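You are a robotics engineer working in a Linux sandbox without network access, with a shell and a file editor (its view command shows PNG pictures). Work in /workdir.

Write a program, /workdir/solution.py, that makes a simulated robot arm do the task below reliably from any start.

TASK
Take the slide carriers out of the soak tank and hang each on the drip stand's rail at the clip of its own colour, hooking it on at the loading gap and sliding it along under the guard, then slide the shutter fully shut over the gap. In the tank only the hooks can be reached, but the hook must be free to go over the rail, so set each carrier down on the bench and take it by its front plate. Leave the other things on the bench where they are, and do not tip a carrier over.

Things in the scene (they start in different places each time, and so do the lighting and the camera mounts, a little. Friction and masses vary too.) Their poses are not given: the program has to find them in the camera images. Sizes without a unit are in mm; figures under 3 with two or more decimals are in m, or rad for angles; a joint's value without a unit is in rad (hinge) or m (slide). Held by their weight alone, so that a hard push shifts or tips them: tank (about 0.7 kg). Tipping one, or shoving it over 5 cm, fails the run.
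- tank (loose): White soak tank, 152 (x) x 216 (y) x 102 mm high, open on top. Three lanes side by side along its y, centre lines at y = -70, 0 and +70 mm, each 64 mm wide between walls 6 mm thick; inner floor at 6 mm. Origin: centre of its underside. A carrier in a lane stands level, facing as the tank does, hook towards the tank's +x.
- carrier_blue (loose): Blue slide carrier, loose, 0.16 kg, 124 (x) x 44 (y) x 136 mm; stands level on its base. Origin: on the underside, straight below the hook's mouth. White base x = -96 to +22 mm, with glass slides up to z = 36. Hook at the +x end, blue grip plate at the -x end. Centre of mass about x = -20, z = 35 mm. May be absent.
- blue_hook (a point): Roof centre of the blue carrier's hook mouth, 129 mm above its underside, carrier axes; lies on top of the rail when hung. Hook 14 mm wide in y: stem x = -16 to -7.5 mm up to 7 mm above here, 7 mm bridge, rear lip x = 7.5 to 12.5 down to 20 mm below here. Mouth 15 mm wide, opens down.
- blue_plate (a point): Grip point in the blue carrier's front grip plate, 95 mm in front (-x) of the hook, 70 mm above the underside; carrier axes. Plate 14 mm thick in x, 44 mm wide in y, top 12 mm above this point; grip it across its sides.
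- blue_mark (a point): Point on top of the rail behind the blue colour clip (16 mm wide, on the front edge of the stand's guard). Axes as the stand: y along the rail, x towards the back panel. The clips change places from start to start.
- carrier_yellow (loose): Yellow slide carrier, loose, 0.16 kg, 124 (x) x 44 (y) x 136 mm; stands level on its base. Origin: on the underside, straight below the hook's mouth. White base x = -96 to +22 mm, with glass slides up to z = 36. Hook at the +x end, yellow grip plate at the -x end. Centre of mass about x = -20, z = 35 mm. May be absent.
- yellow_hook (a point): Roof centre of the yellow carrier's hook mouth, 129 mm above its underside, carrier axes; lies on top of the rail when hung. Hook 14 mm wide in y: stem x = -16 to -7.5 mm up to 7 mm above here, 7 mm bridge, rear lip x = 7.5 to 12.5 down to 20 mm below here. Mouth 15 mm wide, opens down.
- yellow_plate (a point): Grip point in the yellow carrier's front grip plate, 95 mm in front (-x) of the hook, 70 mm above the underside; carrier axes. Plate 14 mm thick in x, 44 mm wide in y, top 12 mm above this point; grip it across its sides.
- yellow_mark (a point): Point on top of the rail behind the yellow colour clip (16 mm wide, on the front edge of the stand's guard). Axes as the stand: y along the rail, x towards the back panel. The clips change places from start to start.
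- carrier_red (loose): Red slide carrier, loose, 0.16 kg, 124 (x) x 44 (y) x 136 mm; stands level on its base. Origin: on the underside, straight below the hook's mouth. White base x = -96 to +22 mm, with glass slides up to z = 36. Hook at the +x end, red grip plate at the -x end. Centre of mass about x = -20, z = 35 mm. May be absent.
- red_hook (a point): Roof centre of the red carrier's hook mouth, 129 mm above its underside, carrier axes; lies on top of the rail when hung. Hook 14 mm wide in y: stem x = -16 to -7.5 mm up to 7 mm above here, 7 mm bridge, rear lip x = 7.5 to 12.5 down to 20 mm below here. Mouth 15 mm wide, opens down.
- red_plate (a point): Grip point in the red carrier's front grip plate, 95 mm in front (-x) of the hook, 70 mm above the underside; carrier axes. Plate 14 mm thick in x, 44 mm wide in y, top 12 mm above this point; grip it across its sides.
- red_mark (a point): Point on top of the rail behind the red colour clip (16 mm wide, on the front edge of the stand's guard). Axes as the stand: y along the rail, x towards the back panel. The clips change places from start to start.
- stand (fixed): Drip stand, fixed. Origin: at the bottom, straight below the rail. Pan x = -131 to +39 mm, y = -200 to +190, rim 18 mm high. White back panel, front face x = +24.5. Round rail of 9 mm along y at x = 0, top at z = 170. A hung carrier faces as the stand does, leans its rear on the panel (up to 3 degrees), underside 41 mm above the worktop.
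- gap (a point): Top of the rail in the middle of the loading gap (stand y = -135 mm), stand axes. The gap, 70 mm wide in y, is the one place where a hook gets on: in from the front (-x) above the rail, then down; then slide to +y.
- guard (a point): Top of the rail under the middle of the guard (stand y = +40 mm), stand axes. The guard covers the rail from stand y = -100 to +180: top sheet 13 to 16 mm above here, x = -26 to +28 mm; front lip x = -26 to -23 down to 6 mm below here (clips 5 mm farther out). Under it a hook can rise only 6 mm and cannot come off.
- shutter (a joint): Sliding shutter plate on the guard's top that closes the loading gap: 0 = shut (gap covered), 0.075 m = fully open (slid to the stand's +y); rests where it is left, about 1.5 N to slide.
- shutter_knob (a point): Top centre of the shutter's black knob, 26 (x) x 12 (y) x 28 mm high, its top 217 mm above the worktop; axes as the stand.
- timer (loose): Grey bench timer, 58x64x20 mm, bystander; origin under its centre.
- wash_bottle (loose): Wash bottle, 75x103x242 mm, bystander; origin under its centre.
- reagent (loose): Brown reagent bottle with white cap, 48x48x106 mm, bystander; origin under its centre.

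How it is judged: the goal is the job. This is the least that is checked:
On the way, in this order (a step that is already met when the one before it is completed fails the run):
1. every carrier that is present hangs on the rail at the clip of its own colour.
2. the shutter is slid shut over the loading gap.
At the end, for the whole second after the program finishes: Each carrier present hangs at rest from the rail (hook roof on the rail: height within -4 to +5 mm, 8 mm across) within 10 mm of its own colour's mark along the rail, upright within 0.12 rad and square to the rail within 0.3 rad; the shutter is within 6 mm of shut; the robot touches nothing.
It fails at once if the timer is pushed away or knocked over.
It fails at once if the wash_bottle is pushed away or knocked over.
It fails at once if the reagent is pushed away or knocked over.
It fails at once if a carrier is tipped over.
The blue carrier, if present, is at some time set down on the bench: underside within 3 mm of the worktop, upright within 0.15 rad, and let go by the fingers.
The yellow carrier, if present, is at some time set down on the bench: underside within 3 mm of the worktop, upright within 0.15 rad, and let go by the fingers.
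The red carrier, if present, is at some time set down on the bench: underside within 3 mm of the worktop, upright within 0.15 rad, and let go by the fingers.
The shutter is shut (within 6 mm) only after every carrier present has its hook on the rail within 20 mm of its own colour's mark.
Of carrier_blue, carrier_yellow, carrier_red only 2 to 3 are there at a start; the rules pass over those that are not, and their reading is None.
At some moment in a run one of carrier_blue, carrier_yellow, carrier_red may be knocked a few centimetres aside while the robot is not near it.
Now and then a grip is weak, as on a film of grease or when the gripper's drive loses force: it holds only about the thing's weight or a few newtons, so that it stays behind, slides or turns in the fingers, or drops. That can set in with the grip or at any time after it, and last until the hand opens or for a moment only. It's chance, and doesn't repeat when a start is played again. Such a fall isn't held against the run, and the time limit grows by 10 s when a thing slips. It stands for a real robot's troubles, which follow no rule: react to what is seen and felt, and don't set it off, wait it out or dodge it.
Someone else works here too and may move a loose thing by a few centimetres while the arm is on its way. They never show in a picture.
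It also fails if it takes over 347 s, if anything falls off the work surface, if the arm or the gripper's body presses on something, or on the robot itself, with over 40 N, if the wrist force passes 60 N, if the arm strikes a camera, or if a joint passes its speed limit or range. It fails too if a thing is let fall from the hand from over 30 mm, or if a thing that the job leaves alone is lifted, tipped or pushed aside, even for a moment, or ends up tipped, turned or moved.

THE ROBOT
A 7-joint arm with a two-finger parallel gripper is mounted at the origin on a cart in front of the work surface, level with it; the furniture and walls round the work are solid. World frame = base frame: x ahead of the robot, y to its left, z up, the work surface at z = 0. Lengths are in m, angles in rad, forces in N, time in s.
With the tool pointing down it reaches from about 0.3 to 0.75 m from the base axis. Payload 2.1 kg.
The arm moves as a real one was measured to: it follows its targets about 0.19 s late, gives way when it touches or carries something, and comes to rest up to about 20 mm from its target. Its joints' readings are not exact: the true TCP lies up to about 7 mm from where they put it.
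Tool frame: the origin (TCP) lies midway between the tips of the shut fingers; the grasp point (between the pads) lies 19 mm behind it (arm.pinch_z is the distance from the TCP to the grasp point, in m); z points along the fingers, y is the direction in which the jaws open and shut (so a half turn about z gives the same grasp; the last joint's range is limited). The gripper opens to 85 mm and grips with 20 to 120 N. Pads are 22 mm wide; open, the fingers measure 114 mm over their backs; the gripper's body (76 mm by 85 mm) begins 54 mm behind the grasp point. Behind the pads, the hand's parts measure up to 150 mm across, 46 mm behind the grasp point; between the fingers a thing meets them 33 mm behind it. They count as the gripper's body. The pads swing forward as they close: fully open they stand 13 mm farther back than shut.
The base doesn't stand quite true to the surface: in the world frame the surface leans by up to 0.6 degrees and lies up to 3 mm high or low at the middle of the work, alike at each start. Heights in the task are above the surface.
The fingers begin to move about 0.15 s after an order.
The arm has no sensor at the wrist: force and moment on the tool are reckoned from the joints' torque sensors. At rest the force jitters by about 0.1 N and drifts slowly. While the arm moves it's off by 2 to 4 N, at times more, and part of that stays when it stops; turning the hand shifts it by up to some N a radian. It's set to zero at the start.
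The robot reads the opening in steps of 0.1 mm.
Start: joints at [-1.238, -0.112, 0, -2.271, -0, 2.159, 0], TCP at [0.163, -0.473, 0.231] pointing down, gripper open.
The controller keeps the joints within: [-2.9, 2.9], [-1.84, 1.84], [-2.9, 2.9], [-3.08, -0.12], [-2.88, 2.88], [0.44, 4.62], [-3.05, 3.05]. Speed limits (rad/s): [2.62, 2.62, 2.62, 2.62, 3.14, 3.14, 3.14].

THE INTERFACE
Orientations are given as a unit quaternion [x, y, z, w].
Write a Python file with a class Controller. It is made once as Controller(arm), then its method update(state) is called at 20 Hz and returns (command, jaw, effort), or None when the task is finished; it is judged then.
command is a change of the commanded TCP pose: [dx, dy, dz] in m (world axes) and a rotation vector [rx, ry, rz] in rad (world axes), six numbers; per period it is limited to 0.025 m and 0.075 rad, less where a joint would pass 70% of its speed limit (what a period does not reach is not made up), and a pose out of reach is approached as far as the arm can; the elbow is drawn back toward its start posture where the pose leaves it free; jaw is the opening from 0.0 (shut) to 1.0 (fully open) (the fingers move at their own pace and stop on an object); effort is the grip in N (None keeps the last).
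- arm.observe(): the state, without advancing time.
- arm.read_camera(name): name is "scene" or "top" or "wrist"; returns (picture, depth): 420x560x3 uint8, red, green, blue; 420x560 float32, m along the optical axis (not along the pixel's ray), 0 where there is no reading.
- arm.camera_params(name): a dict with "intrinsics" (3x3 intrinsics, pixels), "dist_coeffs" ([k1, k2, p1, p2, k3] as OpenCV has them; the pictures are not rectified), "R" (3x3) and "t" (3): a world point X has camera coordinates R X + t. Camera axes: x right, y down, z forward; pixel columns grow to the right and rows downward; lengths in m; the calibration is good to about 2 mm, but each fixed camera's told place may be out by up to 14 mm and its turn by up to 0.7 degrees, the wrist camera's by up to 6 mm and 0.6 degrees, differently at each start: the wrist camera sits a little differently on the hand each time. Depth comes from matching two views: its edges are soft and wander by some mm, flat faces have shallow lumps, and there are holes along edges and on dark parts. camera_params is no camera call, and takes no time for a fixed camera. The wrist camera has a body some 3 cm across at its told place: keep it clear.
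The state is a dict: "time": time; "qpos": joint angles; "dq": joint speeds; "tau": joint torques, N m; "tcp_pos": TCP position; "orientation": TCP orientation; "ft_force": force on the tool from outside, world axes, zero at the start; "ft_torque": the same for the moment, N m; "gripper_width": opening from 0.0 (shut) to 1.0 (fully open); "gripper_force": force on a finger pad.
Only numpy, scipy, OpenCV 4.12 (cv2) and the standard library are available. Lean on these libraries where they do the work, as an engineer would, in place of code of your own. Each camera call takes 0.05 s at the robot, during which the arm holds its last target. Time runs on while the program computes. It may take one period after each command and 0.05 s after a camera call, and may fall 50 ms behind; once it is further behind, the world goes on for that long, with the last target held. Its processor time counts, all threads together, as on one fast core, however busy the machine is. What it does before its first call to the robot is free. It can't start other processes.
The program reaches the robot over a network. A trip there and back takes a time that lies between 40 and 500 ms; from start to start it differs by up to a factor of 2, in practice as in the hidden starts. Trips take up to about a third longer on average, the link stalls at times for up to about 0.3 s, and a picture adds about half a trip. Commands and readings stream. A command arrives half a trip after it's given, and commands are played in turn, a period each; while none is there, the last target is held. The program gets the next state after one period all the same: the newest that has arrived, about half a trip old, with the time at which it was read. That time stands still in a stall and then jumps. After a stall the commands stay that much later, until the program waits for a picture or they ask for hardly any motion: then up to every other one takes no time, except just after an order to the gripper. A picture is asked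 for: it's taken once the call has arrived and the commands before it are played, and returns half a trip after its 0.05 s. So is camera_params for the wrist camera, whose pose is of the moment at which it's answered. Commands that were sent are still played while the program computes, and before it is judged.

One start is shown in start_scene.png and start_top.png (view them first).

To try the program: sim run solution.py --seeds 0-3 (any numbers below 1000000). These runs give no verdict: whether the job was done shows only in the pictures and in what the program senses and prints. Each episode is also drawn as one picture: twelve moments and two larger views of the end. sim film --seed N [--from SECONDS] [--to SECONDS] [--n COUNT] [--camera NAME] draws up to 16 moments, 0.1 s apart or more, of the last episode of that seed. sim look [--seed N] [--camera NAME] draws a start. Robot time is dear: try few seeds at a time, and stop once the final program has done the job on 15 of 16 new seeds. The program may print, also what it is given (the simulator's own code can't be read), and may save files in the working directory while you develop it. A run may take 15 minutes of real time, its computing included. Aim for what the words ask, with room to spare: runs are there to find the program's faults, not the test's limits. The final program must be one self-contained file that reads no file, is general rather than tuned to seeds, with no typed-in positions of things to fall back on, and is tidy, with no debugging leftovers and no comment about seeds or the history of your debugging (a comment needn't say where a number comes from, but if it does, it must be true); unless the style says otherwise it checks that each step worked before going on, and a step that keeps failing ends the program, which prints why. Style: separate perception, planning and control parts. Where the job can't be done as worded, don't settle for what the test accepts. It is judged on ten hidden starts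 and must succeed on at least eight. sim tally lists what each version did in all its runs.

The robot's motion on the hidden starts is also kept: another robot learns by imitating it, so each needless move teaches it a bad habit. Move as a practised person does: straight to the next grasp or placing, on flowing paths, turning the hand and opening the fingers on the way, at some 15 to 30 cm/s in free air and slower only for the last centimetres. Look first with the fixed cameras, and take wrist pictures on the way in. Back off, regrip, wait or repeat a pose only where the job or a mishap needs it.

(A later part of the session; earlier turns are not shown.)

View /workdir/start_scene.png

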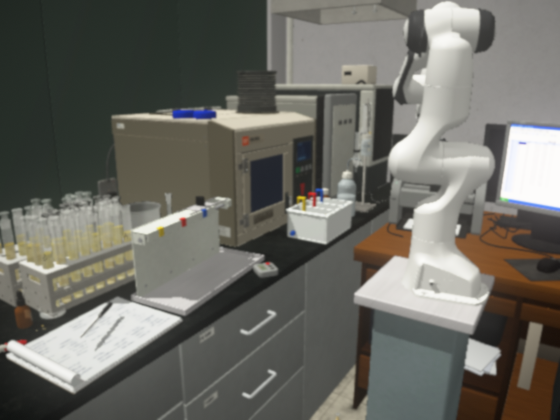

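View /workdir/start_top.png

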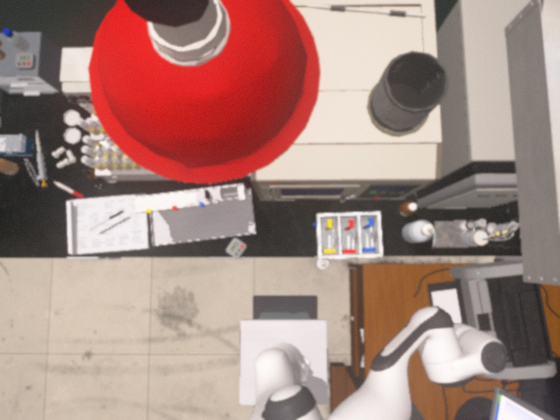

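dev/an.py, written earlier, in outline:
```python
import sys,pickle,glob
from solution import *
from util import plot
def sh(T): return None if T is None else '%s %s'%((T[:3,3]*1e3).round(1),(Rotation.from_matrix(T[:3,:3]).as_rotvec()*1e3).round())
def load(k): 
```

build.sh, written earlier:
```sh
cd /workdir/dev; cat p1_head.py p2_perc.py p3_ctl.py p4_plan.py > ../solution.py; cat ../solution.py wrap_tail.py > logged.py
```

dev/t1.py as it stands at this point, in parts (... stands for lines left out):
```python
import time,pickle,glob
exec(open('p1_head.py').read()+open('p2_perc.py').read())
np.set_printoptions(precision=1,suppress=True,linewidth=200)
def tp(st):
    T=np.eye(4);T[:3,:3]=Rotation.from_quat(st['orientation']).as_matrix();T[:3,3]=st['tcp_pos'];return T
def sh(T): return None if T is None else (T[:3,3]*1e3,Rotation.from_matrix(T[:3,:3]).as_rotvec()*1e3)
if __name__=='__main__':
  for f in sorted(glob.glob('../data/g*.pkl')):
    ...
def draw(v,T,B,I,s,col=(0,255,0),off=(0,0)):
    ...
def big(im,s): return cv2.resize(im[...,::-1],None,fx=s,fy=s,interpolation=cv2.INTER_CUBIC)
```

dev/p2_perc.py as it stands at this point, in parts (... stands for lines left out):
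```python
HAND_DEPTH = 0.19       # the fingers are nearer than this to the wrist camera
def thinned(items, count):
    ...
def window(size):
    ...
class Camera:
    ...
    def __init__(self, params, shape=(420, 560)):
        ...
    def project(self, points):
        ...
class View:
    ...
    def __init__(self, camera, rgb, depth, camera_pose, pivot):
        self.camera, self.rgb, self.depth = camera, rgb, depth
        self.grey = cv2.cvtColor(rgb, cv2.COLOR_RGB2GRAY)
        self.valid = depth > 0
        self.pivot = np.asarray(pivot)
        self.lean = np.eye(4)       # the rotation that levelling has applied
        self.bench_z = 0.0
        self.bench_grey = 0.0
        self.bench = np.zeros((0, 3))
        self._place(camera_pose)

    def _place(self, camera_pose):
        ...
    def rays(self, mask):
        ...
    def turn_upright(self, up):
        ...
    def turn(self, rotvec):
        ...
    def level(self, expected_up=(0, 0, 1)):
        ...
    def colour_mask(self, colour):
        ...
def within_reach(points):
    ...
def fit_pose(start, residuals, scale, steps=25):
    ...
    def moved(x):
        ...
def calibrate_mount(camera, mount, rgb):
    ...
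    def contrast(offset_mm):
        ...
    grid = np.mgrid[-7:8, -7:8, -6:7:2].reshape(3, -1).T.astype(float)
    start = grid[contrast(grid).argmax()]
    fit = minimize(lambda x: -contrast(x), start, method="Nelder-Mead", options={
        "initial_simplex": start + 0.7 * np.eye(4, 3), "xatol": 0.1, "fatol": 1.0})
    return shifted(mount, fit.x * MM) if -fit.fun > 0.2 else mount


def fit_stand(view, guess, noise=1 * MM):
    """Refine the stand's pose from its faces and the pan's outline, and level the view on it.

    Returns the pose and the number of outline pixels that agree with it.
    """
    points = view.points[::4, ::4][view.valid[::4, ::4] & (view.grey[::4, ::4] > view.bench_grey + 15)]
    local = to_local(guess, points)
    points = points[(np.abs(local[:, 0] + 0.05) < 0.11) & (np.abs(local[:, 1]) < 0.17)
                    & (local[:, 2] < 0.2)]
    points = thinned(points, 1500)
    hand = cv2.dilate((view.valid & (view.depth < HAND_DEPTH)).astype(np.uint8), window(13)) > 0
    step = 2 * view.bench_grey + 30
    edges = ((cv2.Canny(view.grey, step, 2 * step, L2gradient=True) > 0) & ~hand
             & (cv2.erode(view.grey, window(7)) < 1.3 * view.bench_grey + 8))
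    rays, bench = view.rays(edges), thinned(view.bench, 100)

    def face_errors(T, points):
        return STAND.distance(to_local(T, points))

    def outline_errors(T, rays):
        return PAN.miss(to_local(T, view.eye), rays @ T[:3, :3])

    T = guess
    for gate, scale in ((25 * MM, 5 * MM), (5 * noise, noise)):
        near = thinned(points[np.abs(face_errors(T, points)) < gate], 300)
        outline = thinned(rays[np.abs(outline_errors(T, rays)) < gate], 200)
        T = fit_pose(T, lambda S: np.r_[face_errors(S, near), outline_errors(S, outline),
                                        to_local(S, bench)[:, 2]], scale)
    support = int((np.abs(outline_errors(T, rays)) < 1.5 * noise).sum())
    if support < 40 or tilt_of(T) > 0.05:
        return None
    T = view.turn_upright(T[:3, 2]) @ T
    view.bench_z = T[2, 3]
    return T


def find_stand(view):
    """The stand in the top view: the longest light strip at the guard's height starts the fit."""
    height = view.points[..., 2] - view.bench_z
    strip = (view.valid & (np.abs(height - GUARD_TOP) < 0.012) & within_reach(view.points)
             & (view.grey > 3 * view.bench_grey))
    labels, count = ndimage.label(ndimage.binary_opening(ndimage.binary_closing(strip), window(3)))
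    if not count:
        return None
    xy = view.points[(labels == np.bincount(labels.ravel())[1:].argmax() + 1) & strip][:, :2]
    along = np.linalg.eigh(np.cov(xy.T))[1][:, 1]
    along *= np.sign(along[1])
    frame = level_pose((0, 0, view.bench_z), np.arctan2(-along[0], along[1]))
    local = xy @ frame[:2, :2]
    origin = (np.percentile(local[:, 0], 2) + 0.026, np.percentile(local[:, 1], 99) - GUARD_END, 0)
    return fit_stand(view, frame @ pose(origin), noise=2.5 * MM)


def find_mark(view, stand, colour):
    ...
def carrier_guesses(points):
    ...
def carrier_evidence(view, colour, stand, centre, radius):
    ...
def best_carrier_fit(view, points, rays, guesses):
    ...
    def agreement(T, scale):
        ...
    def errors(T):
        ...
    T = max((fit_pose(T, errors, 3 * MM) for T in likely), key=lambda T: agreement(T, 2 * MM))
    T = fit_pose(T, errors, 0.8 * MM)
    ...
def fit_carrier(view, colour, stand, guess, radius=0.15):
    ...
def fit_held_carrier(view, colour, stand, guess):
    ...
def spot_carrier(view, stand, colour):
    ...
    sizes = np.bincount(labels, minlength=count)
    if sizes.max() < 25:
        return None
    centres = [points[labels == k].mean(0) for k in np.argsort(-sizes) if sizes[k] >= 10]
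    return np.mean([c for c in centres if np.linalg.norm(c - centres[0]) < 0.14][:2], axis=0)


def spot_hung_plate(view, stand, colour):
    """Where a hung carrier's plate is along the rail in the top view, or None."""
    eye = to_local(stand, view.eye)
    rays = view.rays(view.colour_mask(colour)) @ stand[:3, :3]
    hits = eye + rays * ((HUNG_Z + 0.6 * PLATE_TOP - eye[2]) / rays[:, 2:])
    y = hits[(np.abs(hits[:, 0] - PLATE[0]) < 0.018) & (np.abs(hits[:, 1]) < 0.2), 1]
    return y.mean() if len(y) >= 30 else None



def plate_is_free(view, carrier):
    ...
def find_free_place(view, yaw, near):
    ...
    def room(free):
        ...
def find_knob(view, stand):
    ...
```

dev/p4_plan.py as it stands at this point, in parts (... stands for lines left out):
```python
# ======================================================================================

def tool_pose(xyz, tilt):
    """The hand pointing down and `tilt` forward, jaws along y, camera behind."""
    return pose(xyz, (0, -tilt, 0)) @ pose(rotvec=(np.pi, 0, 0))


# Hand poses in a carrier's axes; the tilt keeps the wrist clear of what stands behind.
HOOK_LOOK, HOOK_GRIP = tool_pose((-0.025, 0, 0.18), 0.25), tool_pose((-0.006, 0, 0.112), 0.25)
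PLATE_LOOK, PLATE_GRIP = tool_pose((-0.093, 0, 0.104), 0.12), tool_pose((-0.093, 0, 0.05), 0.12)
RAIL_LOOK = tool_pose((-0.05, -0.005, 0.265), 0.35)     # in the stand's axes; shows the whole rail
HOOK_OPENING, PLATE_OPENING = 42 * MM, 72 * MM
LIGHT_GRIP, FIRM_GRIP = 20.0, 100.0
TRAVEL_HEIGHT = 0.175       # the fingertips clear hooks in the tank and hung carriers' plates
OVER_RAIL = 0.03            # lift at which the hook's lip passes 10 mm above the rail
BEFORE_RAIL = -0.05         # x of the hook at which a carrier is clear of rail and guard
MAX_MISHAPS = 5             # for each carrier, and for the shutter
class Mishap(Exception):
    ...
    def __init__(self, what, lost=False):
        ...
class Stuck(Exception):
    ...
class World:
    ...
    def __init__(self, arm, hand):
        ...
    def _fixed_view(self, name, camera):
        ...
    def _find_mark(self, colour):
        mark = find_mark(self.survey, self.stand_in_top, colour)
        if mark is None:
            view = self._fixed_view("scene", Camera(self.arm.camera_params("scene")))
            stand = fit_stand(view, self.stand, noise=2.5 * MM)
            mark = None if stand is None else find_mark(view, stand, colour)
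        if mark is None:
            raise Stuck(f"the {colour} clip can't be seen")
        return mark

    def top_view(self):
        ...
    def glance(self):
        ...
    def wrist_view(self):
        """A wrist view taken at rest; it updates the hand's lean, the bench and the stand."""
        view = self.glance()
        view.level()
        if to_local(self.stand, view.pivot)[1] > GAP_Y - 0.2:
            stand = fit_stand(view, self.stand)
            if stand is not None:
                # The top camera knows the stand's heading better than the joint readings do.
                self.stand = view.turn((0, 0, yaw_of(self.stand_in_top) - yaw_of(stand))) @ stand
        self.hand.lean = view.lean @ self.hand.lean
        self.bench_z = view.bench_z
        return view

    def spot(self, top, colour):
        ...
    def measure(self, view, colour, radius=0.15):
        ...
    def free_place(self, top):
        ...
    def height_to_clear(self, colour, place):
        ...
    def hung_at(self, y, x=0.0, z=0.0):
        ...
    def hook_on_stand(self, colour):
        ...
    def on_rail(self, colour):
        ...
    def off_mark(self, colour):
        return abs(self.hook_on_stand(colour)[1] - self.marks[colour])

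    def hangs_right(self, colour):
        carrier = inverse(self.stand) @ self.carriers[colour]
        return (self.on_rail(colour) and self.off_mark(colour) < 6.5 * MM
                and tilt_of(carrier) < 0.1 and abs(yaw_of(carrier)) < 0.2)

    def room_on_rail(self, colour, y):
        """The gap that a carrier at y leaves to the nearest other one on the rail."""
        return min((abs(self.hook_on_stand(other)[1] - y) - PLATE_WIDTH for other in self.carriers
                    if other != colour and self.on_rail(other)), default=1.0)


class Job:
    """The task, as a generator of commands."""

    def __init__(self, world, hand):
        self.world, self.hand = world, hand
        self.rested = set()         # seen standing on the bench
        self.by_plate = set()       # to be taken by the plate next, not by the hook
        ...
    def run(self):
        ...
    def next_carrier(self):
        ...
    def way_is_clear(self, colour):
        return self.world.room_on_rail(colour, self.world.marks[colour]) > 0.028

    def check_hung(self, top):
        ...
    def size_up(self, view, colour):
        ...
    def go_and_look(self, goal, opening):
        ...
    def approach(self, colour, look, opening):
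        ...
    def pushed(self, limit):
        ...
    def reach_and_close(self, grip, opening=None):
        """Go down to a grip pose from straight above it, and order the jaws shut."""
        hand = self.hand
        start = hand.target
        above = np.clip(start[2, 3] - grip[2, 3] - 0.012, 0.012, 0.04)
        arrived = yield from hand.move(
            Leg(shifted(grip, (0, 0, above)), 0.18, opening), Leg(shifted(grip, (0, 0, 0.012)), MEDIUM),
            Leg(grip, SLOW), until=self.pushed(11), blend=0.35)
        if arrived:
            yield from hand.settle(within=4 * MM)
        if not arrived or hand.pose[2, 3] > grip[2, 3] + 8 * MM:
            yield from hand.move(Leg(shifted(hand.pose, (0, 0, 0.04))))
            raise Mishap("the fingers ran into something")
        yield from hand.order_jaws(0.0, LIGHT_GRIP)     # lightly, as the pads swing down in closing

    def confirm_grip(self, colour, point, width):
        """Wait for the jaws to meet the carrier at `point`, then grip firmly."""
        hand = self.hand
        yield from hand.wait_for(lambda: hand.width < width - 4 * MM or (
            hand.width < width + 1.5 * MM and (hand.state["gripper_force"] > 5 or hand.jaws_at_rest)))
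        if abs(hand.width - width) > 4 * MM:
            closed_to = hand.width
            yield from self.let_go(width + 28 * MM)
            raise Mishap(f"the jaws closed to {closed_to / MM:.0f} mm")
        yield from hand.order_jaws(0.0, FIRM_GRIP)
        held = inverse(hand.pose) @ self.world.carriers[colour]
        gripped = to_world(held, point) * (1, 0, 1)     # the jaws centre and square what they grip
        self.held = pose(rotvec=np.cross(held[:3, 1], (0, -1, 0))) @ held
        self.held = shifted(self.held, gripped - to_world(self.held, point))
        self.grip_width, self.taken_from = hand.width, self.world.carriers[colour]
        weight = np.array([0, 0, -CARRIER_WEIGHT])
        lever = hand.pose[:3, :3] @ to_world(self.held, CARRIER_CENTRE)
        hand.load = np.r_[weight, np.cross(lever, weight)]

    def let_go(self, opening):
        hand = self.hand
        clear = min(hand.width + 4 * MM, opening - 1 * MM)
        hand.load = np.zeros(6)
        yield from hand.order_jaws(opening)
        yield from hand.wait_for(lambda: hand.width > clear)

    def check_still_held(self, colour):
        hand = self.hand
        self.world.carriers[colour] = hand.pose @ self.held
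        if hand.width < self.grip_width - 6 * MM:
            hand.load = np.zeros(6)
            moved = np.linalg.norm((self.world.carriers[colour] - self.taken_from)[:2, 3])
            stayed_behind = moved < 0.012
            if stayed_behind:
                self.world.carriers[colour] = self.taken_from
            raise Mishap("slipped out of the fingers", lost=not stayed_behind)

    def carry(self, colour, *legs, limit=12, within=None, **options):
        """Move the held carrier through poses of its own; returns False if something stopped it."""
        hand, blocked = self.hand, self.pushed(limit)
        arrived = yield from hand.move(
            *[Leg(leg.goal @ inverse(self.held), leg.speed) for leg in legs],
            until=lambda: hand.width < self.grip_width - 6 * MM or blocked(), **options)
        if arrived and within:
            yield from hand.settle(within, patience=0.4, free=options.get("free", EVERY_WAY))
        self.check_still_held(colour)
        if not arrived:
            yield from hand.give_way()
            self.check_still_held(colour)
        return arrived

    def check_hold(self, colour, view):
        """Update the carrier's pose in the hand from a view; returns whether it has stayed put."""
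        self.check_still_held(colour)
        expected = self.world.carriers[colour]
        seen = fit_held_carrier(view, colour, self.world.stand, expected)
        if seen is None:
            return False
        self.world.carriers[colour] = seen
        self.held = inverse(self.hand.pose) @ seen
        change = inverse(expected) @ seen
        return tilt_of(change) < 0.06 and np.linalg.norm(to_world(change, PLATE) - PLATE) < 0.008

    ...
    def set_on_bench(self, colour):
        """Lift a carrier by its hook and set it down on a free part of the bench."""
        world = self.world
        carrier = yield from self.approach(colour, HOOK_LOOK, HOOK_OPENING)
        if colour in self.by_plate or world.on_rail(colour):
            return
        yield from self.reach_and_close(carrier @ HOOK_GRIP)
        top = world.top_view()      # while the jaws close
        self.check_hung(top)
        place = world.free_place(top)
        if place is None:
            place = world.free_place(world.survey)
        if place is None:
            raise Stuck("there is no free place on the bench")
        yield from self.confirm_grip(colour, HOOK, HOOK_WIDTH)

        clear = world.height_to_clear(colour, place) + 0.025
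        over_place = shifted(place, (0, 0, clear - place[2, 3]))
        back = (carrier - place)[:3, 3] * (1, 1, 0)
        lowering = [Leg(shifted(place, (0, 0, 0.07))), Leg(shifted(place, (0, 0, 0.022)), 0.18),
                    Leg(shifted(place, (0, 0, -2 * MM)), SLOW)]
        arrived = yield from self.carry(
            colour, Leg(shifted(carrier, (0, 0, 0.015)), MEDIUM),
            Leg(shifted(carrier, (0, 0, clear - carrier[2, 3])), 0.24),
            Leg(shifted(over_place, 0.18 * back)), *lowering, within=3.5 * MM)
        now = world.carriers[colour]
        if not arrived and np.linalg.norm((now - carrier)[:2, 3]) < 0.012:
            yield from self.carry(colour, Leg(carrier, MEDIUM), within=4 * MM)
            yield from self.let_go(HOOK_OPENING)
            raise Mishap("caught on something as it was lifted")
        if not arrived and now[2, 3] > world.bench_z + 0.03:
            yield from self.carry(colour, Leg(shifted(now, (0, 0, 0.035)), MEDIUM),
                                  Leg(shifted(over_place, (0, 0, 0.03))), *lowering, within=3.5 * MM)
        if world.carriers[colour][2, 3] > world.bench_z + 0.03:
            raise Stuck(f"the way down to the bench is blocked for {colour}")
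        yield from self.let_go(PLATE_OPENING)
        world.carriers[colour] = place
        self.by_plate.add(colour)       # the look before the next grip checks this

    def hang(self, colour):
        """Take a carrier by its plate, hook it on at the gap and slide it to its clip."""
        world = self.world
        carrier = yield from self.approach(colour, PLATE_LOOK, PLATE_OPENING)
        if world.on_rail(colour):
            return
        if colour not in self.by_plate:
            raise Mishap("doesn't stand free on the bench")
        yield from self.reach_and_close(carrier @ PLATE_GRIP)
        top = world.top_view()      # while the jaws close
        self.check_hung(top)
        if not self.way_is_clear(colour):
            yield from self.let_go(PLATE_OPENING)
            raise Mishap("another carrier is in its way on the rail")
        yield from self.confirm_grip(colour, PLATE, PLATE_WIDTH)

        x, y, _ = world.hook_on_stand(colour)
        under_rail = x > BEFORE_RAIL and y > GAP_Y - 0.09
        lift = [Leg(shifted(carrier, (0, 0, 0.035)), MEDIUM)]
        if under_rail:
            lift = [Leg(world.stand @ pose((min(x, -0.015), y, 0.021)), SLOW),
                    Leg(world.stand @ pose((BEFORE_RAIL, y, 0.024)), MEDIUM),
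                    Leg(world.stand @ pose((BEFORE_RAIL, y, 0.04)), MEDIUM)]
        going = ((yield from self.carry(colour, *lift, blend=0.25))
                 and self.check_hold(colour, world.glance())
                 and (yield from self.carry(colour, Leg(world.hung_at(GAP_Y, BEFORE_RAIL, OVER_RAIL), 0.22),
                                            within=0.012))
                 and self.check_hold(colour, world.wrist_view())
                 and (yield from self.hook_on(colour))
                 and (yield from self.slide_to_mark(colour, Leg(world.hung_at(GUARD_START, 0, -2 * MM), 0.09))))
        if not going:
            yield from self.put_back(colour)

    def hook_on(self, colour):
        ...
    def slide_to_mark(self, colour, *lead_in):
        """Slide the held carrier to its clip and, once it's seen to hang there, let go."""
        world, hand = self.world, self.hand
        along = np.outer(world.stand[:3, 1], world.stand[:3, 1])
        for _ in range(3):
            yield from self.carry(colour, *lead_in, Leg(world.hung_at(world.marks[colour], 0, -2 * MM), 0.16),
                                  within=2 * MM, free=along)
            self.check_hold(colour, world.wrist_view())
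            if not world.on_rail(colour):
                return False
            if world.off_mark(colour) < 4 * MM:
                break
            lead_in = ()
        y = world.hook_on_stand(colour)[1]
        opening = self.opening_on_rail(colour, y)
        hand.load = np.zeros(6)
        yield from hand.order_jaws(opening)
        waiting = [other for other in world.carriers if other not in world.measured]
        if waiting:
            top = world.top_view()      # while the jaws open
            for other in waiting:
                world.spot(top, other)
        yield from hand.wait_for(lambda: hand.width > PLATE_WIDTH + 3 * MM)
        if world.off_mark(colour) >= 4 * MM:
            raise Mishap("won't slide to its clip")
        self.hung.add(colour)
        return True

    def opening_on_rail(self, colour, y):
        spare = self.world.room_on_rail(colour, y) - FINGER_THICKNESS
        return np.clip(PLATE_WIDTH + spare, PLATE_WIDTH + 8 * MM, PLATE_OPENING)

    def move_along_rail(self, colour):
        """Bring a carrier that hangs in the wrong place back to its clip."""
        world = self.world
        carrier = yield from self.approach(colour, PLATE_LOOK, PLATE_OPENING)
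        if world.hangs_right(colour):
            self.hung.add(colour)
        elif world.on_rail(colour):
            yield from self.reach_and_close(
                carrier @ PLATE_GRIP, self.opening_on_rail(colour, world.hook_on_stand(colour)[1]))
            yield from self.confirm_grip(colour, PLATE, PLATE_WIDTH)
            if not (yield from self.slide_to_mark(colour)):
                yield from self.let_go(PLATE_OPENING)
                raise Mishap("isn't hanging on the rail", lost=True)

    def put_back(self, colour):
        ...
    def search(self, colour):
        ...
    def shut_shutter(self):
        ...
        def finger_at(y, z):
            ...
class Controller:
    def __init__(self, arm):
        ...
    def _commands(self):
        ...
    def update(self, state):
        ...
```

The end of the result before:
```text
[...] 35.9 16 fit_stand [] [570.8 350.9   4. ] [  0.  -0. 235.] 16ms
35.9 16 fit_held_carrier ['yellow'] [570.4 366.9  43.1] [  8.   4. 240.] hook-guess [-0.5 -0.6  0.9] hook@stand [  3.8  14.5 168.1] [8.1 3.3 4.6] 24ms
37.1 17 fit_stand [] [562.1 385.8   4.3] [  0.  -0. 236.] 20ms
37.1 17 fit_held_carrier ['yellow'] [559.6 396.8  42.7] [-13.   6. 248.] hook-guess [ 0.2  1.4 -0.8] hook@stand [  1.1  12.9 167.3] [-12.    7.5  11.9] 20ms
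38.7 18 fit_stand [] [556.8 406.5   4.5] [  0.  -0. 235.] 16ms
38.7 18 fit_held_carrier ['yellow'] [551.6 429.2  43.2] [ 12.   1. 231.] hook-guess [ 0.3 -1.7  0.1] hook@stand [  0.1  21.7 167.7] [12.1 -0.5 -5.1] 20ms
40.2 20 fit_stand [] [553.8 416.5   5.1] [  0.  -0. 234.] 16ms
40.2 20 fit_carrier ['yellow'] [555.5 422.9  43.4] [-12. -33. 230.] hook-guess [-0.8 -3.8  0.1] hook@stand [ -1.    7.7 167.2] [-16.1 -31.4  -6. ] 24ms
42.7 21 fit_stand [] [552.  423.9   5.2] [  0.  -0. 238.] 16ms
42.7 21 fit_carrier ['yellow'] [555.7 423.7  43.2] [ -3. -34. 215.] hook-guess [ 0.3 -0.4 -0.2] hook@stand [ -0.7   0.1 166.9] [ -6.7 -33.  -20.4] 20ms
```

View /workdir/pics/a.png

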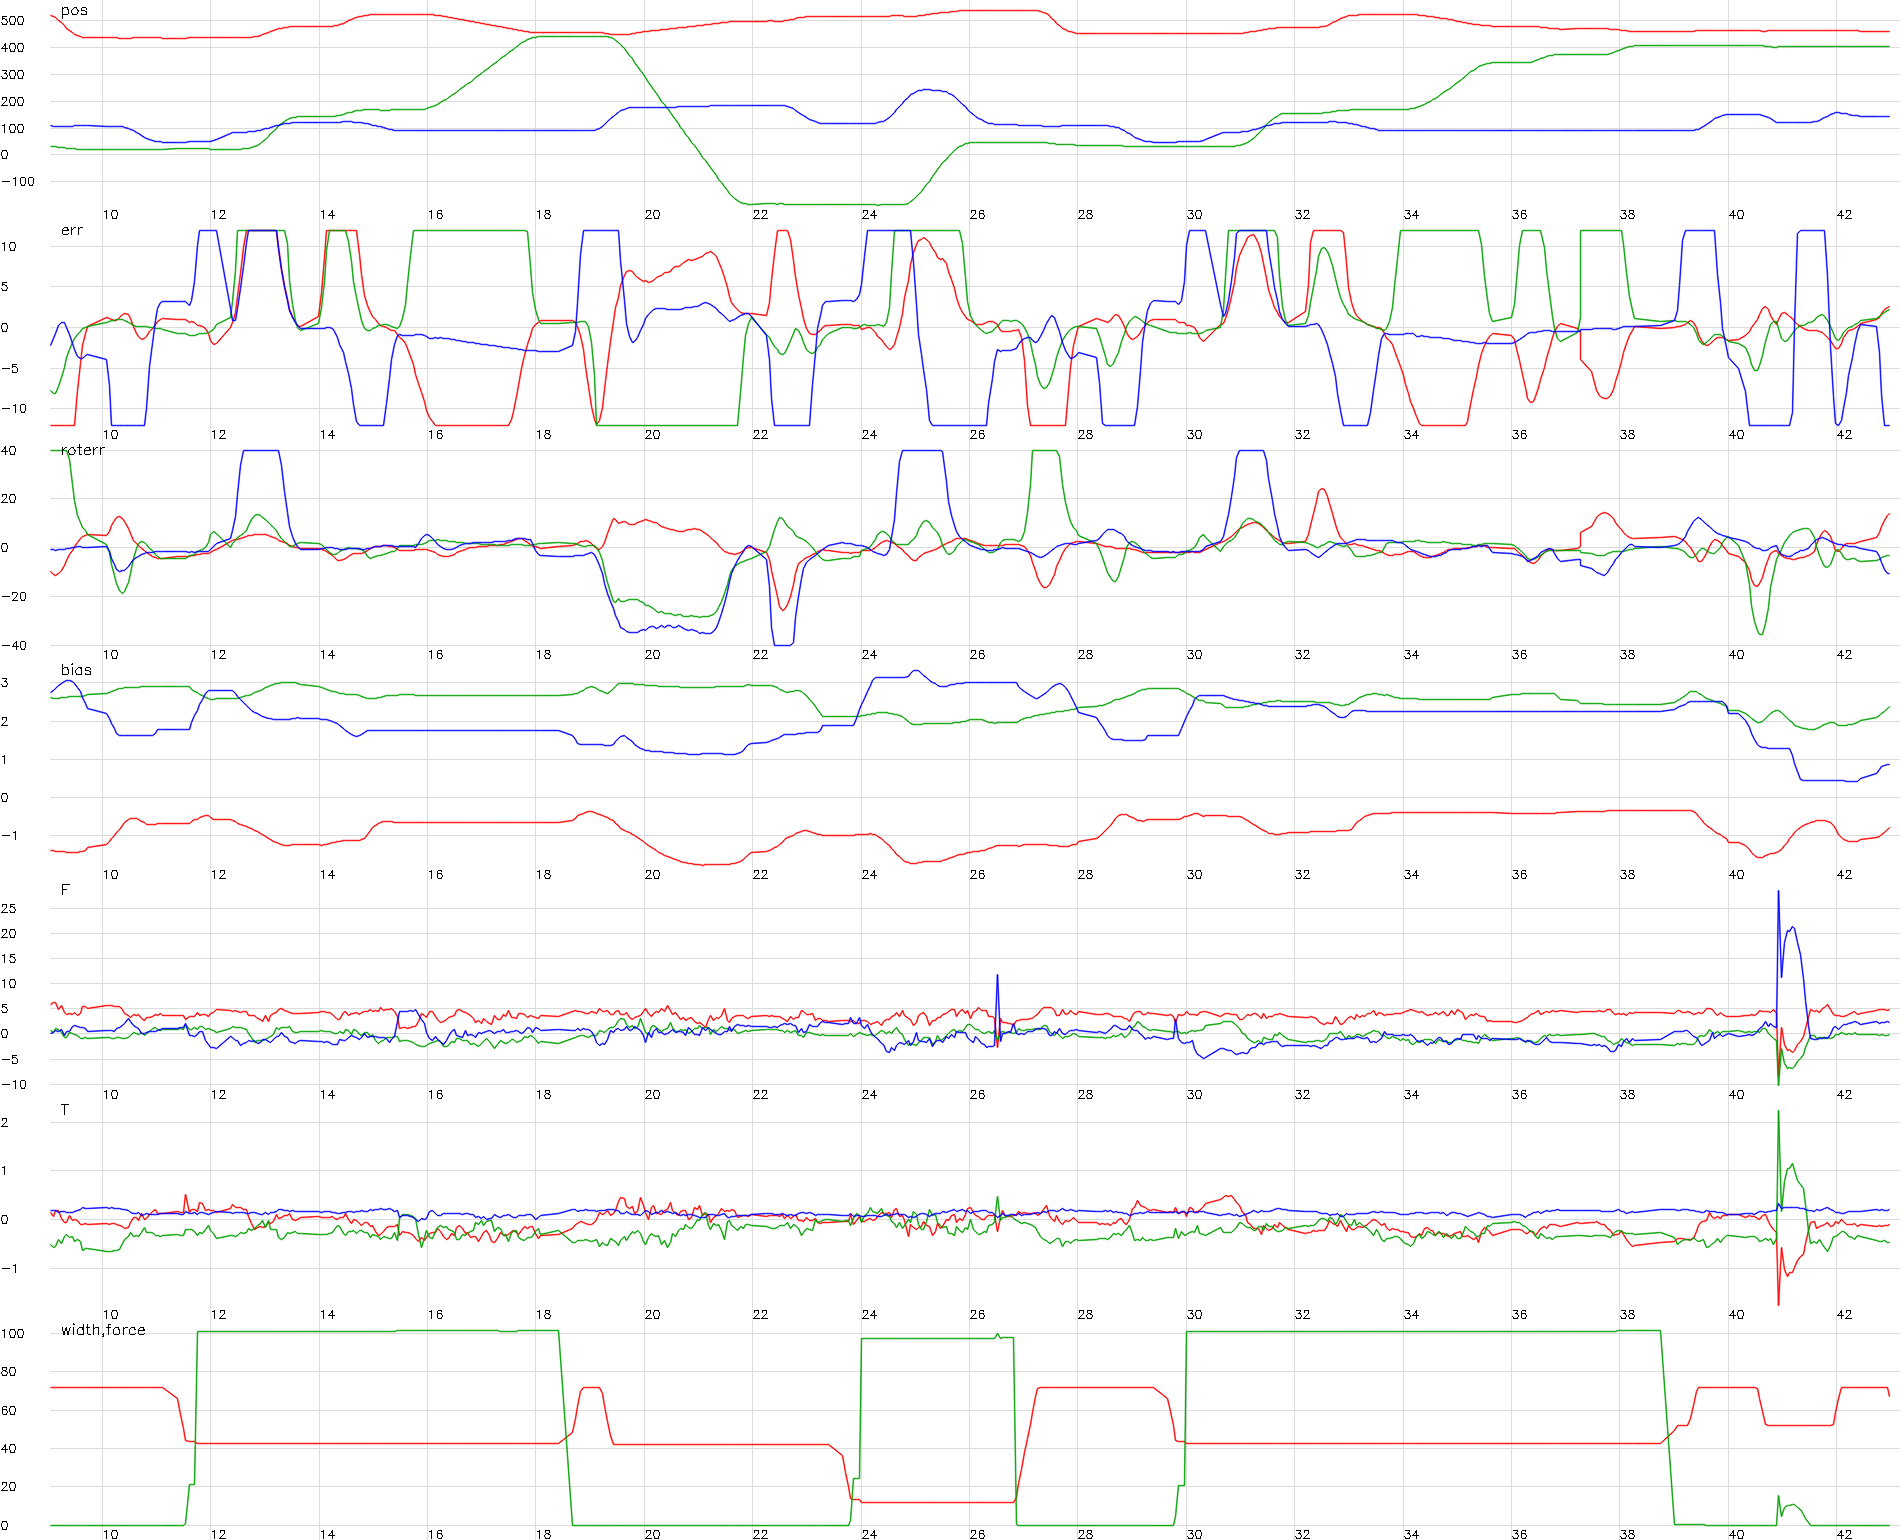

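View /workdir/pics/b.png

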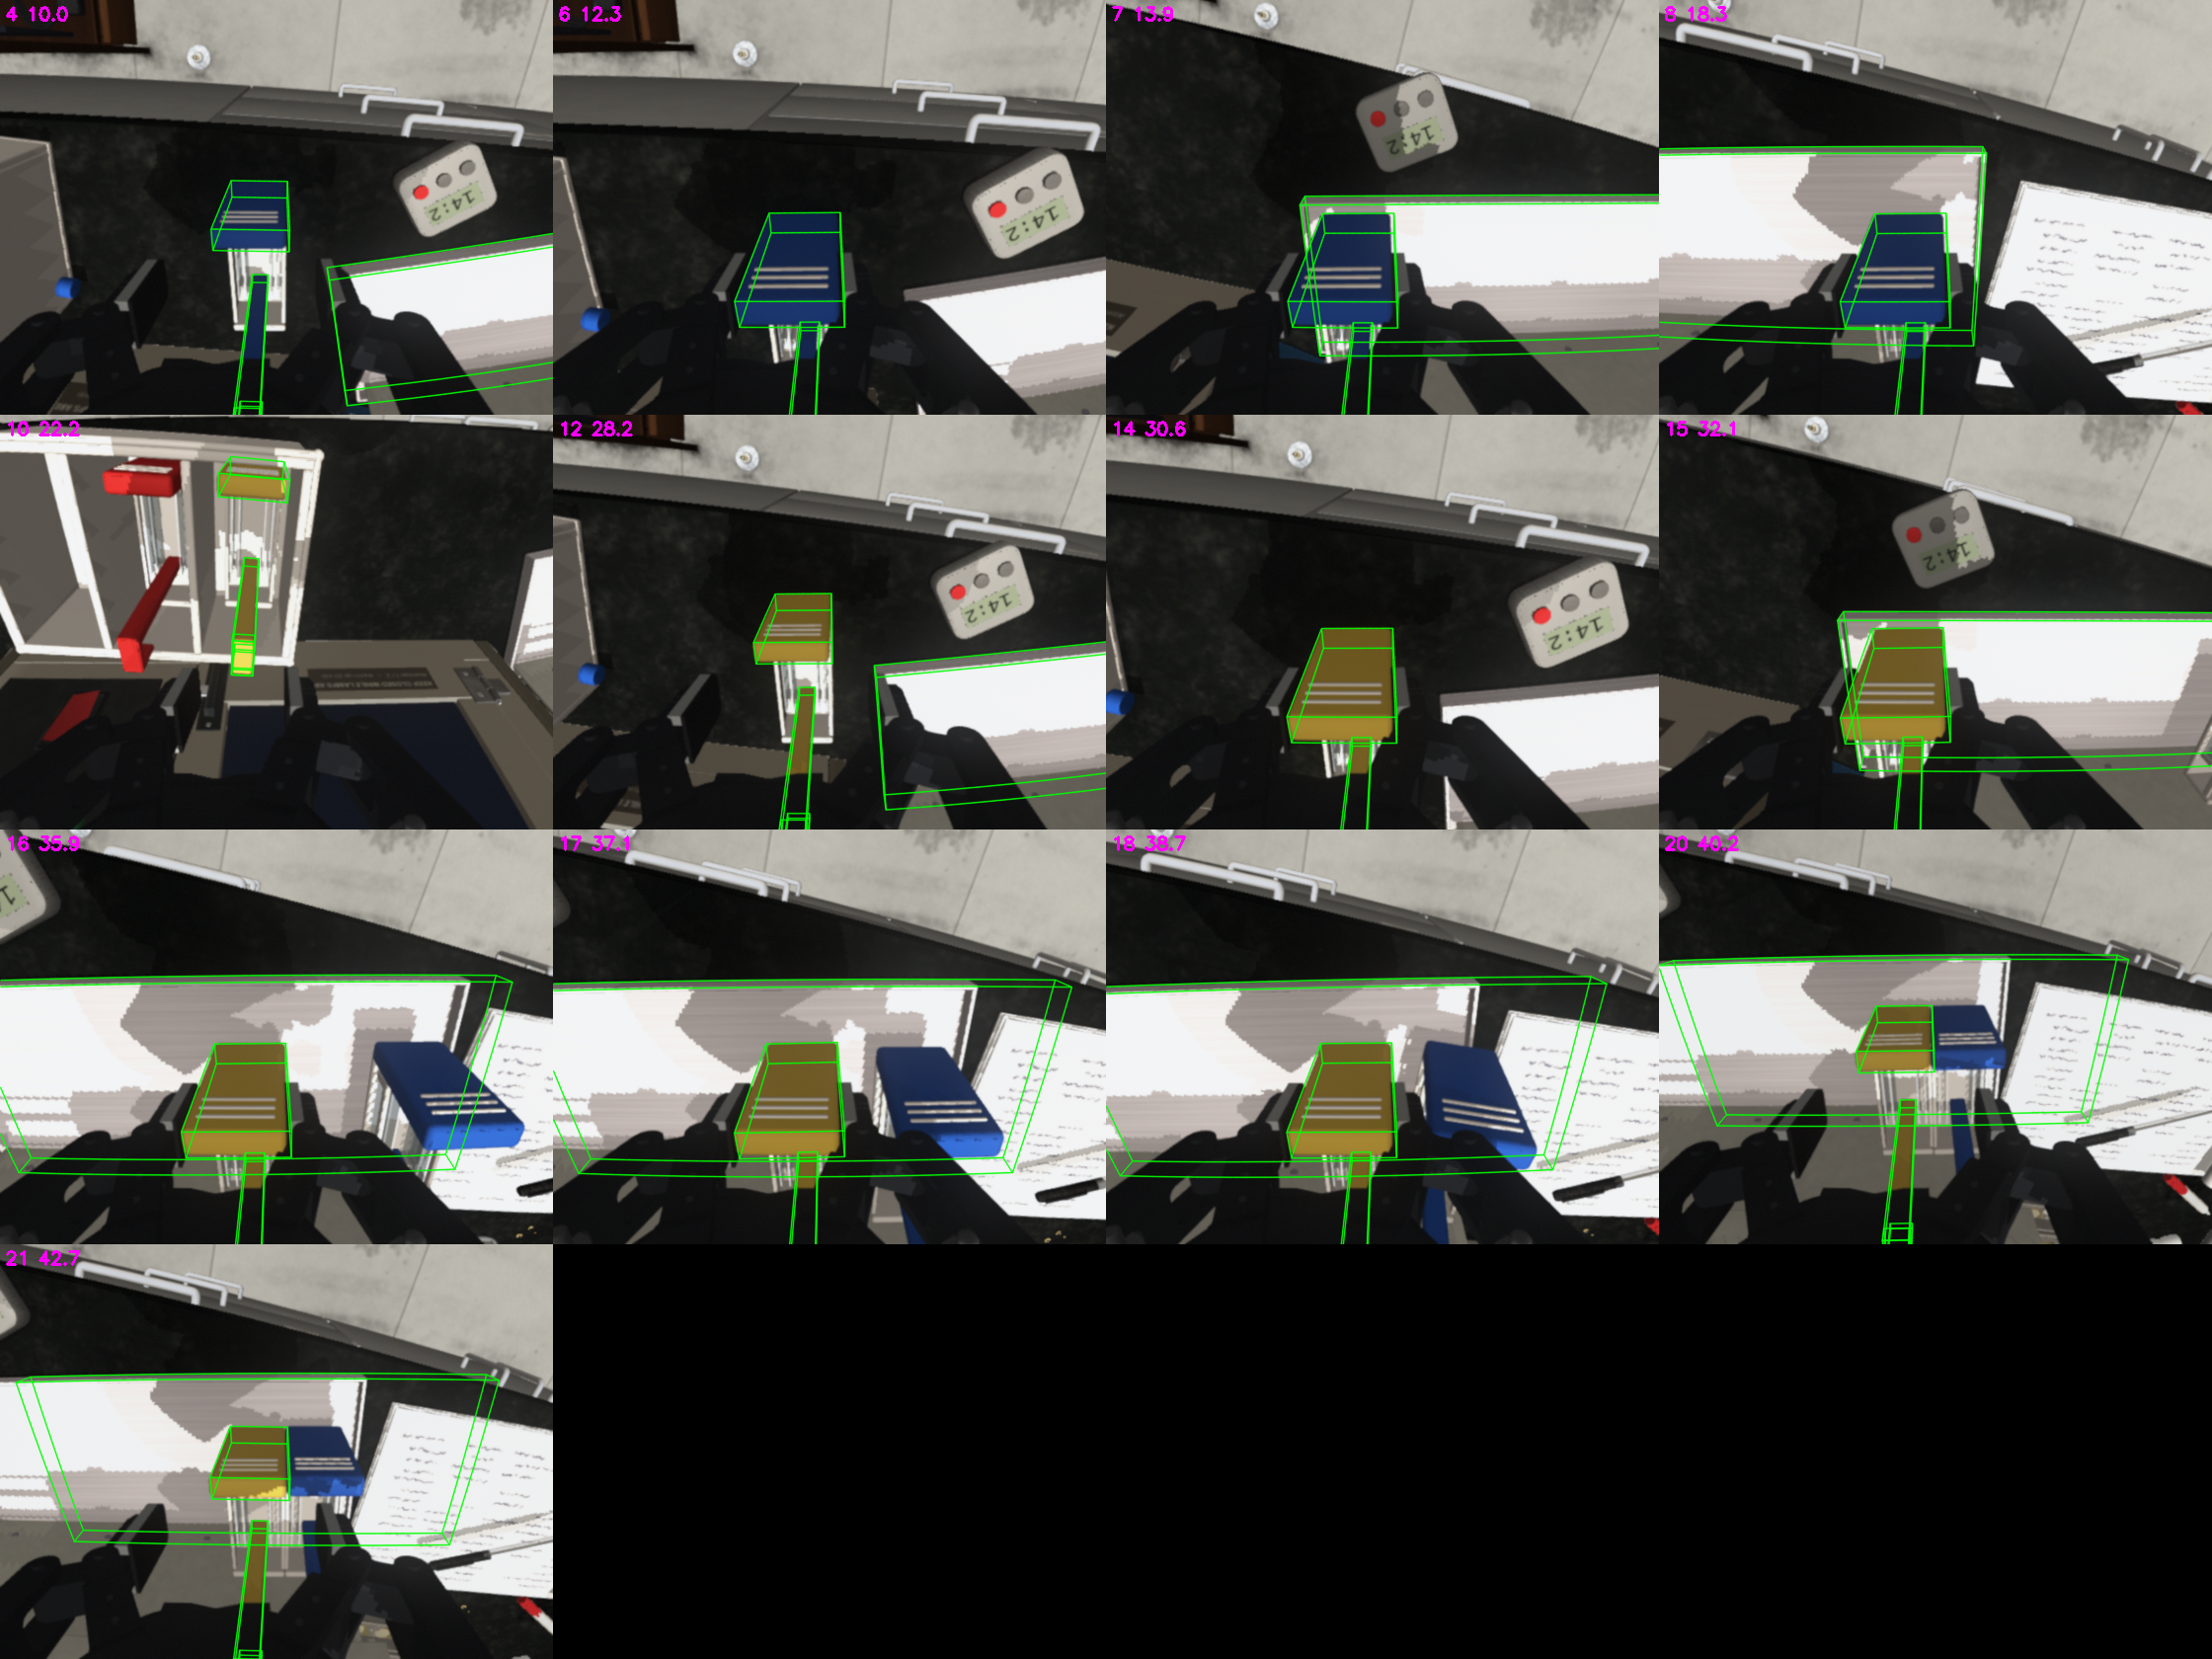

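```bash
cd /workdir/dev; python3 - <<'E'
s=open('p2_perc.py').read()
a=s.index('def fit_stand');b=s.index('def find_stand')
s=s[:a]+'''def bench_edges(view):
    """Rays through the edges of light things against the bench, and rays just on their dark side."""
    hand = cv2.dilate((view.valid & (view.depth < HAND_DEPTH)).astype(np.uint8), window(11)) > 0
    step = view.bench_grey + 25
    edges = ((cv2.Canny(view.grey, step, 1.5 * step, L2gradient=True) > 0) & ~hand
             & (cv2.erode(view.grey, window(7)) < 1.3 * view.bench_grey + 8))
    gradient = np.c_[(*(g[edges] for g in cv2.spatialGradient(view.grey)), np.zeros(edges.sum()))]
    rays = view.rays(edges)
    return rays, unit(rays - 0.002 * unit(gradient) @ view.pose[:3, :3].T)


def fit_stand(view, guess, doubt, noise=1 * MM):
    """Refine the stand's pose from its faces and the pan's outline, and level the view on it.

    `doubt` is how far out the guess may be. Returns None if the stand isn't seen well.
    """
    light = view.valid[::4, ::4] & (view.grey[::4, ::4] > view.bench_grey + 15)
    points = view.points[::4, ::4][light]
    x, y, z = to_local(guess, points).T
    points = thinned(points[(np.abs(x + 0.05) < 0.11) & (np.abs(y) < 0.16) & (z < 0.2)], 1500)
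    bench = thinned(view.bench, 100)

    def face_errors(T, points):
        return STAND.distance(to_local(T, points))

    def outline_errors(T, rays):
        return PAN.miss(to_local(T, view.eye), rays @ T[:3, :3])

    rays, darker = bench_edges(view)
    step = np.linalg.norm(view.eye - guess[:3, 3]) * 0.002
    rays = rays[outline_errors(guess, darker) - outline_errors(guess, rays) > 0.3 * step]
    T = guess
    for gate, scale in ((doubt, doubt / 4), (4 * noise, noise)):
        near = thinned(points[np.abs(face_errors(T, points)) < gate], 300)
        outline = thinned(rays[np.abs(outline_errors(T, rays)) < gate], 200)
        T = fit_pose(T, lambda S: np.r_[face_errors(S, near), outline_errors(S, outline),
                                        to_local(S, bench)[:, 2]], scale)
    outline = rays[np.abs(outline_errors(T, rays)) < 1.5 * noise]
    if len(outline) < 40 or tilt_of(T) > 0.05:
        return None
    at_ends = np.abs(outline_errors(T @ pose((0, 5 * noise, 0)), outline)) > 2.5 * noise
    T = view.turn_upright(T[:3, 2]) @ T
    slid = to_local(T, view.pivot)[1] - to_local(guess, view.pivot)[1]
    if at_ends.sum() < 15 or abs(slid) > doubt:     # the pan's ends alone tell where it is along y
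        T = T @ pose((0, slid, 0))
    view.bench_z = T[2, 3]
    return T


'''+s[b:]
s=s.replace("frame @ pose(origin), noise=2.5 * MM)","frame @ pose(origin), 0.03, noise=2.5 * MM)")
open('p2_perc.py','w').write(s)

s=open('p4_plan.py').read()
s=s.replace("fit_stand(view, self.stand, noise=2.5 * MM)","fit_stand(view, self.stand, 0.04, noise=2.5 * MM)")
s=s.replace("            stand = fit_stand(view, self.stand)\n","            stand = fit_stand(view, self.stand, 0.025 if self.stand_fits < 2 else 0.012)\n")
s=s.replace("yaw_of(stand))) @ stand\n","yaw_of(stand))) @ stand\n                self.stand_fits += 1\n")
s=s.replace("        self.bench_z = 0.0\n","        self.bench_z, self.stand_fits = 0.0, 0\n")
a=s.index("    def room_on_rail");b=s.index("class Job")
s=s[:a]+'''    def room_on_rail(self, colour, y):
        """The gaps, on its -y and +y side, between a carrier at y and the others on the rail."""
        others = np.array([self.hook_on_stand(other)[1] - y for other in self.carriers
                           if other != colour and self.on_rail(other)] + [-1.0, 1.0])
        return np.array([-others[others < 0].max(), others[others >= 0].min()]) - PLATE_WIDTH


'''+s[b:]
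s=s.replace("self.world.marks[colour]) > 0.028","self.world.marks[colour]).min() > 0.028")
a=s.index("    def opening_on_rail");b=s.index("    def move_along_rail")
s=s[:a]+s[b:]
s=s.replace("""        y = world.hook_on_stand(colour)[1]
        opening = self.opening_on_rail(colour, y)
        hand.load = np.zeros(6)
        yield from hand.order_jaws(opening)
""","""        room = world.room_on_rail(colour, world.hook_on_stand(colour)[1]).min()
        yield from self.let_go(PLATE_WIDTH + np.clip(room - FINGER_THICKNESS, 0.01, PLATE_OPENING - PLATE_WIDTH))
""").replace("        yield from hand.wait_for(lambda: hand.width > PLATE_WIDTH + 3 * MM)\n","")
s=s.replace("""            yield from self.reach_and_close(
                carrier @ PLATE_GRIP, self.opening_on_rail(colour, world.hook_on_stand(colour)[1]))
""","""            # Each finger goes down the middle of its gap; in a narrow one only its thin tip fits.
            room = world.room_on_rail(colour, world.hook_on_stand(colour)[1])
            low, high = np.clip((room - 8 * MM) / 2, 1.5 * MM, 0.012)
            offset = (0, (high - low) / 2, 0.022 if room.min() < 0.02 else 0.0)
            yield from self.reach_and_close(carrier @ pose(offset) @ PLATE_GRIP, PLATE_WIDTH + low + high)
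""")
s=s.replace("""        clear = min(hand.width + 4 * MM, opening - 1 * MM)
        hand.load = np.zeros(6)
        yield from hand.order_jaws(opening)
        yield from hand.wait_for(lambda: hand.width > clear)
""","""        hand.load = np.zeros(6)
        yield from hand.order_jaws(opening)
        yield from hand.hold(0.1)       # the arm's own lag gives the fingers the rest of their time
""")
s=s.replace("""        if arrived:
            yield from hand.settle(within=4 * MM)
        if not arrived or hand.pose[2, 3] > grip[2, 3] + 8 * MM:
""","""        if not arrived:
""")
s=s.replace("""        if abs(hand.width - width) > 4 * MM:
            closed_to = hand.width
            yield from self.let_go(width + 28 * MM)
            raise Mishap(f"the jaws closed to {closed_to / MM:.0f} mm")
""","""        closed_to, short = hand.width, (hand.pose - hand.target)[2, 3]
        if abs(closed_to - width) > 4 * MM or short > 8 * MM:
            yield from self.let_go(width + 28 * MM)
            yield from hand.hold(0.2)
            raise Mishap(f"the jaws closed to {closed_to / MM:.0f} mm, {short / MM:.0f} mm above the grip")
""")
s=s.replace("""        held = inverse(hand.pose) @ self.world.carriers[colour]
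        gripped = to_world(held, point) * (1, 0, 1)     # the jaws centre and square what they grip
        self.held = pose(rotvec=np.cross(held[:3, 1], (0, -1, 0))) @ held
        self.held = shifted(self.held, gripped - to_world(self.held, point))
""","""        self.held = between_jaws(inverse(hand.pose) @ self.world.carriers[colour], point)
""")
s=s.replace("""        self.world.carriers[colour] = seen
        self.held = inverse(self.hand.pose) @ seen
        change = inverse(expected) @ seen
""","""        self.held = between_jaws(inverse(self.hand.pose) @ seen, PLATE)
        self.world.carriers[colour] = self.hand.pose @ self.held
        change = inverse(expected) @ self.world.carriers[colour]
""")
s=s.replace('''# Hand poses in a carrier's axes;''','''def between_jaws(held, point):
    """A carrier's pose in the hand once the jaws have squared it and centred the gripped point."""
    squared = pose(rotvec=np.cross(held[:3, 1], (0, -1, 0))) @ held
    return shifted(squared, to_world(held, point) * (1, 0, 1) - to_world(squared, point))


# Hand poses in a carrier's axes;''')
open('p4_plan.py','w').write(s)
E
sh build.sh; cat > t6.py <<'E'
from an import *
for k in sys.argv[1:]:
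  L=load(k);print(k)
  for f in L['fits']:
    if f['name']=='fit_stand':
        n=L['pics'][f['pic']][0];v=view(L,f['pic'],f['before']);v.level()
        if n=='top': S=find_stand(v);print(sh(S),[round(find_mark(v,S,c)*1e3,1) for c in COLOURS]);G=f['args'][0];i=0;continue
        if i<2: G=f['args'][0]
        r=fit_stand(v,G,.025 if i<2 else .012);i+=1
        if r is not None: r=v.turn((0,0,yaw_of(S)-yaw_of(r)))@r;G=r
        print(f['pic'],v.pivot*1e3,sh(r))
  for f in L['fits']:
    if f['name']=='spot_hung_plate': print(f['args'][1],f['r'],end=' ')
E
python3 t6.py 1799 1798 075556; python3 -c "
from an import *
L=load('1661')
print([(f['args'][1],f['r']) for f in L['fits'] if f['name'] in('spot_hung_plate','find_mark')])"
```

```text
1799
[570.3 325.5 -11.5] [  0.   0. 236.] [np.float64(146.2), np.float64(45.6), np.float64(-48.3)]
4 [435.1  20.4 107.5] [582.7 323.1   1.8] [  0.   0. 236.]
7 [478.6 142.6 120.9] [581.3 321.8   2.5] [  0.  -0. 236.]
8 [455.4 439.7  92. ] [576.8 323.6   4.3] [  0.  -0. 236.]
12 [451.2  36.4 108.1] [582.  324.8   1.9] [  0.  -0. 236.]
15 [474.3 155.  120.5] [580.6 322.2   2.3] [  0.  -0. 236.]
16 [479.3 343.3  90.9] [577.9 321.5   4. ] [  0.  -0. 236.]
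17 [468.5 373.8  91. ] [577.8 321.5   4.3] [  0.  -0. 236.]
18 [460.  406.4  90.8] [577.4 321.4   4.4] [  0.  -0. 236.]
20 [463.  408.3 150.5] [577.5 321.4   3.9] [ -0.  -0. 236.]
21 [460.6 401.5 142.6] [577.4 321.4   4.1] [ -0.  -0. 236.]
22 [460.5 403.4 141.9] [577.5 321.4   4.1] [  0.  -0. 236.]
23 [461.1 401.8 141.8] [577.5 321.4   4.1] [ -0.  -0. 236.]
24 [460.7 402.4 141.6] [577.7 321.5   4. ] [  0.  -0. 236.]
blue 0.15183432472373062 blue 0.15183432472373062 1798
[585.  311.9  11. ] [  0.   0. 113.] [np.float64(145.4), np.float64(42.4), np.float64(-53.6)]
4 [432.6  49.7 109.4] [589.8 326.    3.6] [  0.  -0. 113.]
7 [462.3 175.1 122.3] [589.3 327.    4. ] [  0.  -0. 113.]
8 [480.1 461.9  93.6] [588.8 327.9   6.1] [ -0.  -0. 113.]
9 [478.2 466.1  93.3] [588.7 328.7   6. ] [ -0.  -0. 113.]
13 [441.   53.4 109.7] [590.  326.2   3.7] [  0.  -0. 113.]
16 [462.3 176.6 122.3] [589.3 327.1   4.2] [  0.  -0. 113.]
17 [493.1 357.4  92.6] [588.8 327.    5.5] [  0.  -0. 113.]
18 [487.8 382.   92.5] [588.7 327.    5.9] [  0.  -0. 113.]
19 [487.  389.7  92.5] [588.5 327.    5.9] [  0.  -0. 113.]
21 [489.5 392.1 151.9] [588.5 326.6   5.8] [ -0.  -0. 113.]
24 [432.6  49.6 109.6] [590.1 326.8   3.5] [  0.  -0. 113.]
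27 [462.3 177.  122.3] [589.6 326.8   4.2] [  0.  -0. 113.]
28 [502.7 262.9  91.7] [588.2 329.9   5.3] [  0.  -0. 113.]
29 [483.1 426.7 149.4] [589.6 326.9   6.8] [ -0.  -0. 113.]
30 [490.9 359.   94.9] [588.3 326.8   6. ] [ -0.  -0. 113.]
31 [488.  375.6  95.3] [588.4 326.8   6. ] [  0.  -0. 113.]
32 [484.3 409.4  95. ] [588.2 327.2   6.3] [  0.  -0. 113.]
33 [486.2 410.1 152. ] [588.2 327.4   6.1] [ -0.  -0. 113.]
34 [483.6 409.1 145.4] [587.1 326.5   4.1] [ -0.  -0. 113.]
35 [481.9 407.8 140.7] [587.4 327.3   5.6] [ -0.  -0. 113.]
36 [483.8 407.8 142.3] [587.7 327.1   5.7] [ -0.  -0. 113.]
blue 0.15142971852794304 blue 0.15402530814602863 blue 0.15202654373336172 yellow 0.0752606305879991 blue 0.1524370735747591 075556
[553.2 341.    5.8] [  0.   0. 207.] [np.float64(-46.0), np.float64(41.3), np.float64(140.0)]
4 [427.6  30.  108.9] [569.5 323.5   2.7] [  0.  -0. 207.]
5 [450.1 160.1 122.5] [568.5 325.2   3.4] [  0.  -0. 207.]
7 [450.6 443.1  94. ] [567.6 326.7   5.2] [ -0.   0. 207.]
10 [431.6  18.  108.8] [569.6 323.    2.7] [  0.  -0. 207.]
11 [457.2 165.8 127.1] [568.5 325.1   3.5] [  0.  -0. 207.]
13 [489.  261.8  94.2] [567.4 328.1   4.8] [  0.  -0. 207.]
14 [517.  316.6 271.3] [568.  325.8   6. ] [  0.  -0. 207.]
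15 [531.7 240.1 275.8] [568.4 324.5   4.8] [  0.   0. 207.]
red 0.13152195892798763 [('blue', np.float64(-0.04808695155979581)), ('yellow', np.float64(0.048905167057561316)), ('red', np.float64(0.13985398106957952)), ('red', np.float64(0.14023939854334938)), ('red', np.float64(0.13856782391314007)), ('red', np.float64(0.1385665104392547)), ('red', np.float64(0.13795618199530207)), ('red', np.float64(0.13856782391314007)), ('red', np.float64(0.09831896430154445))]
```

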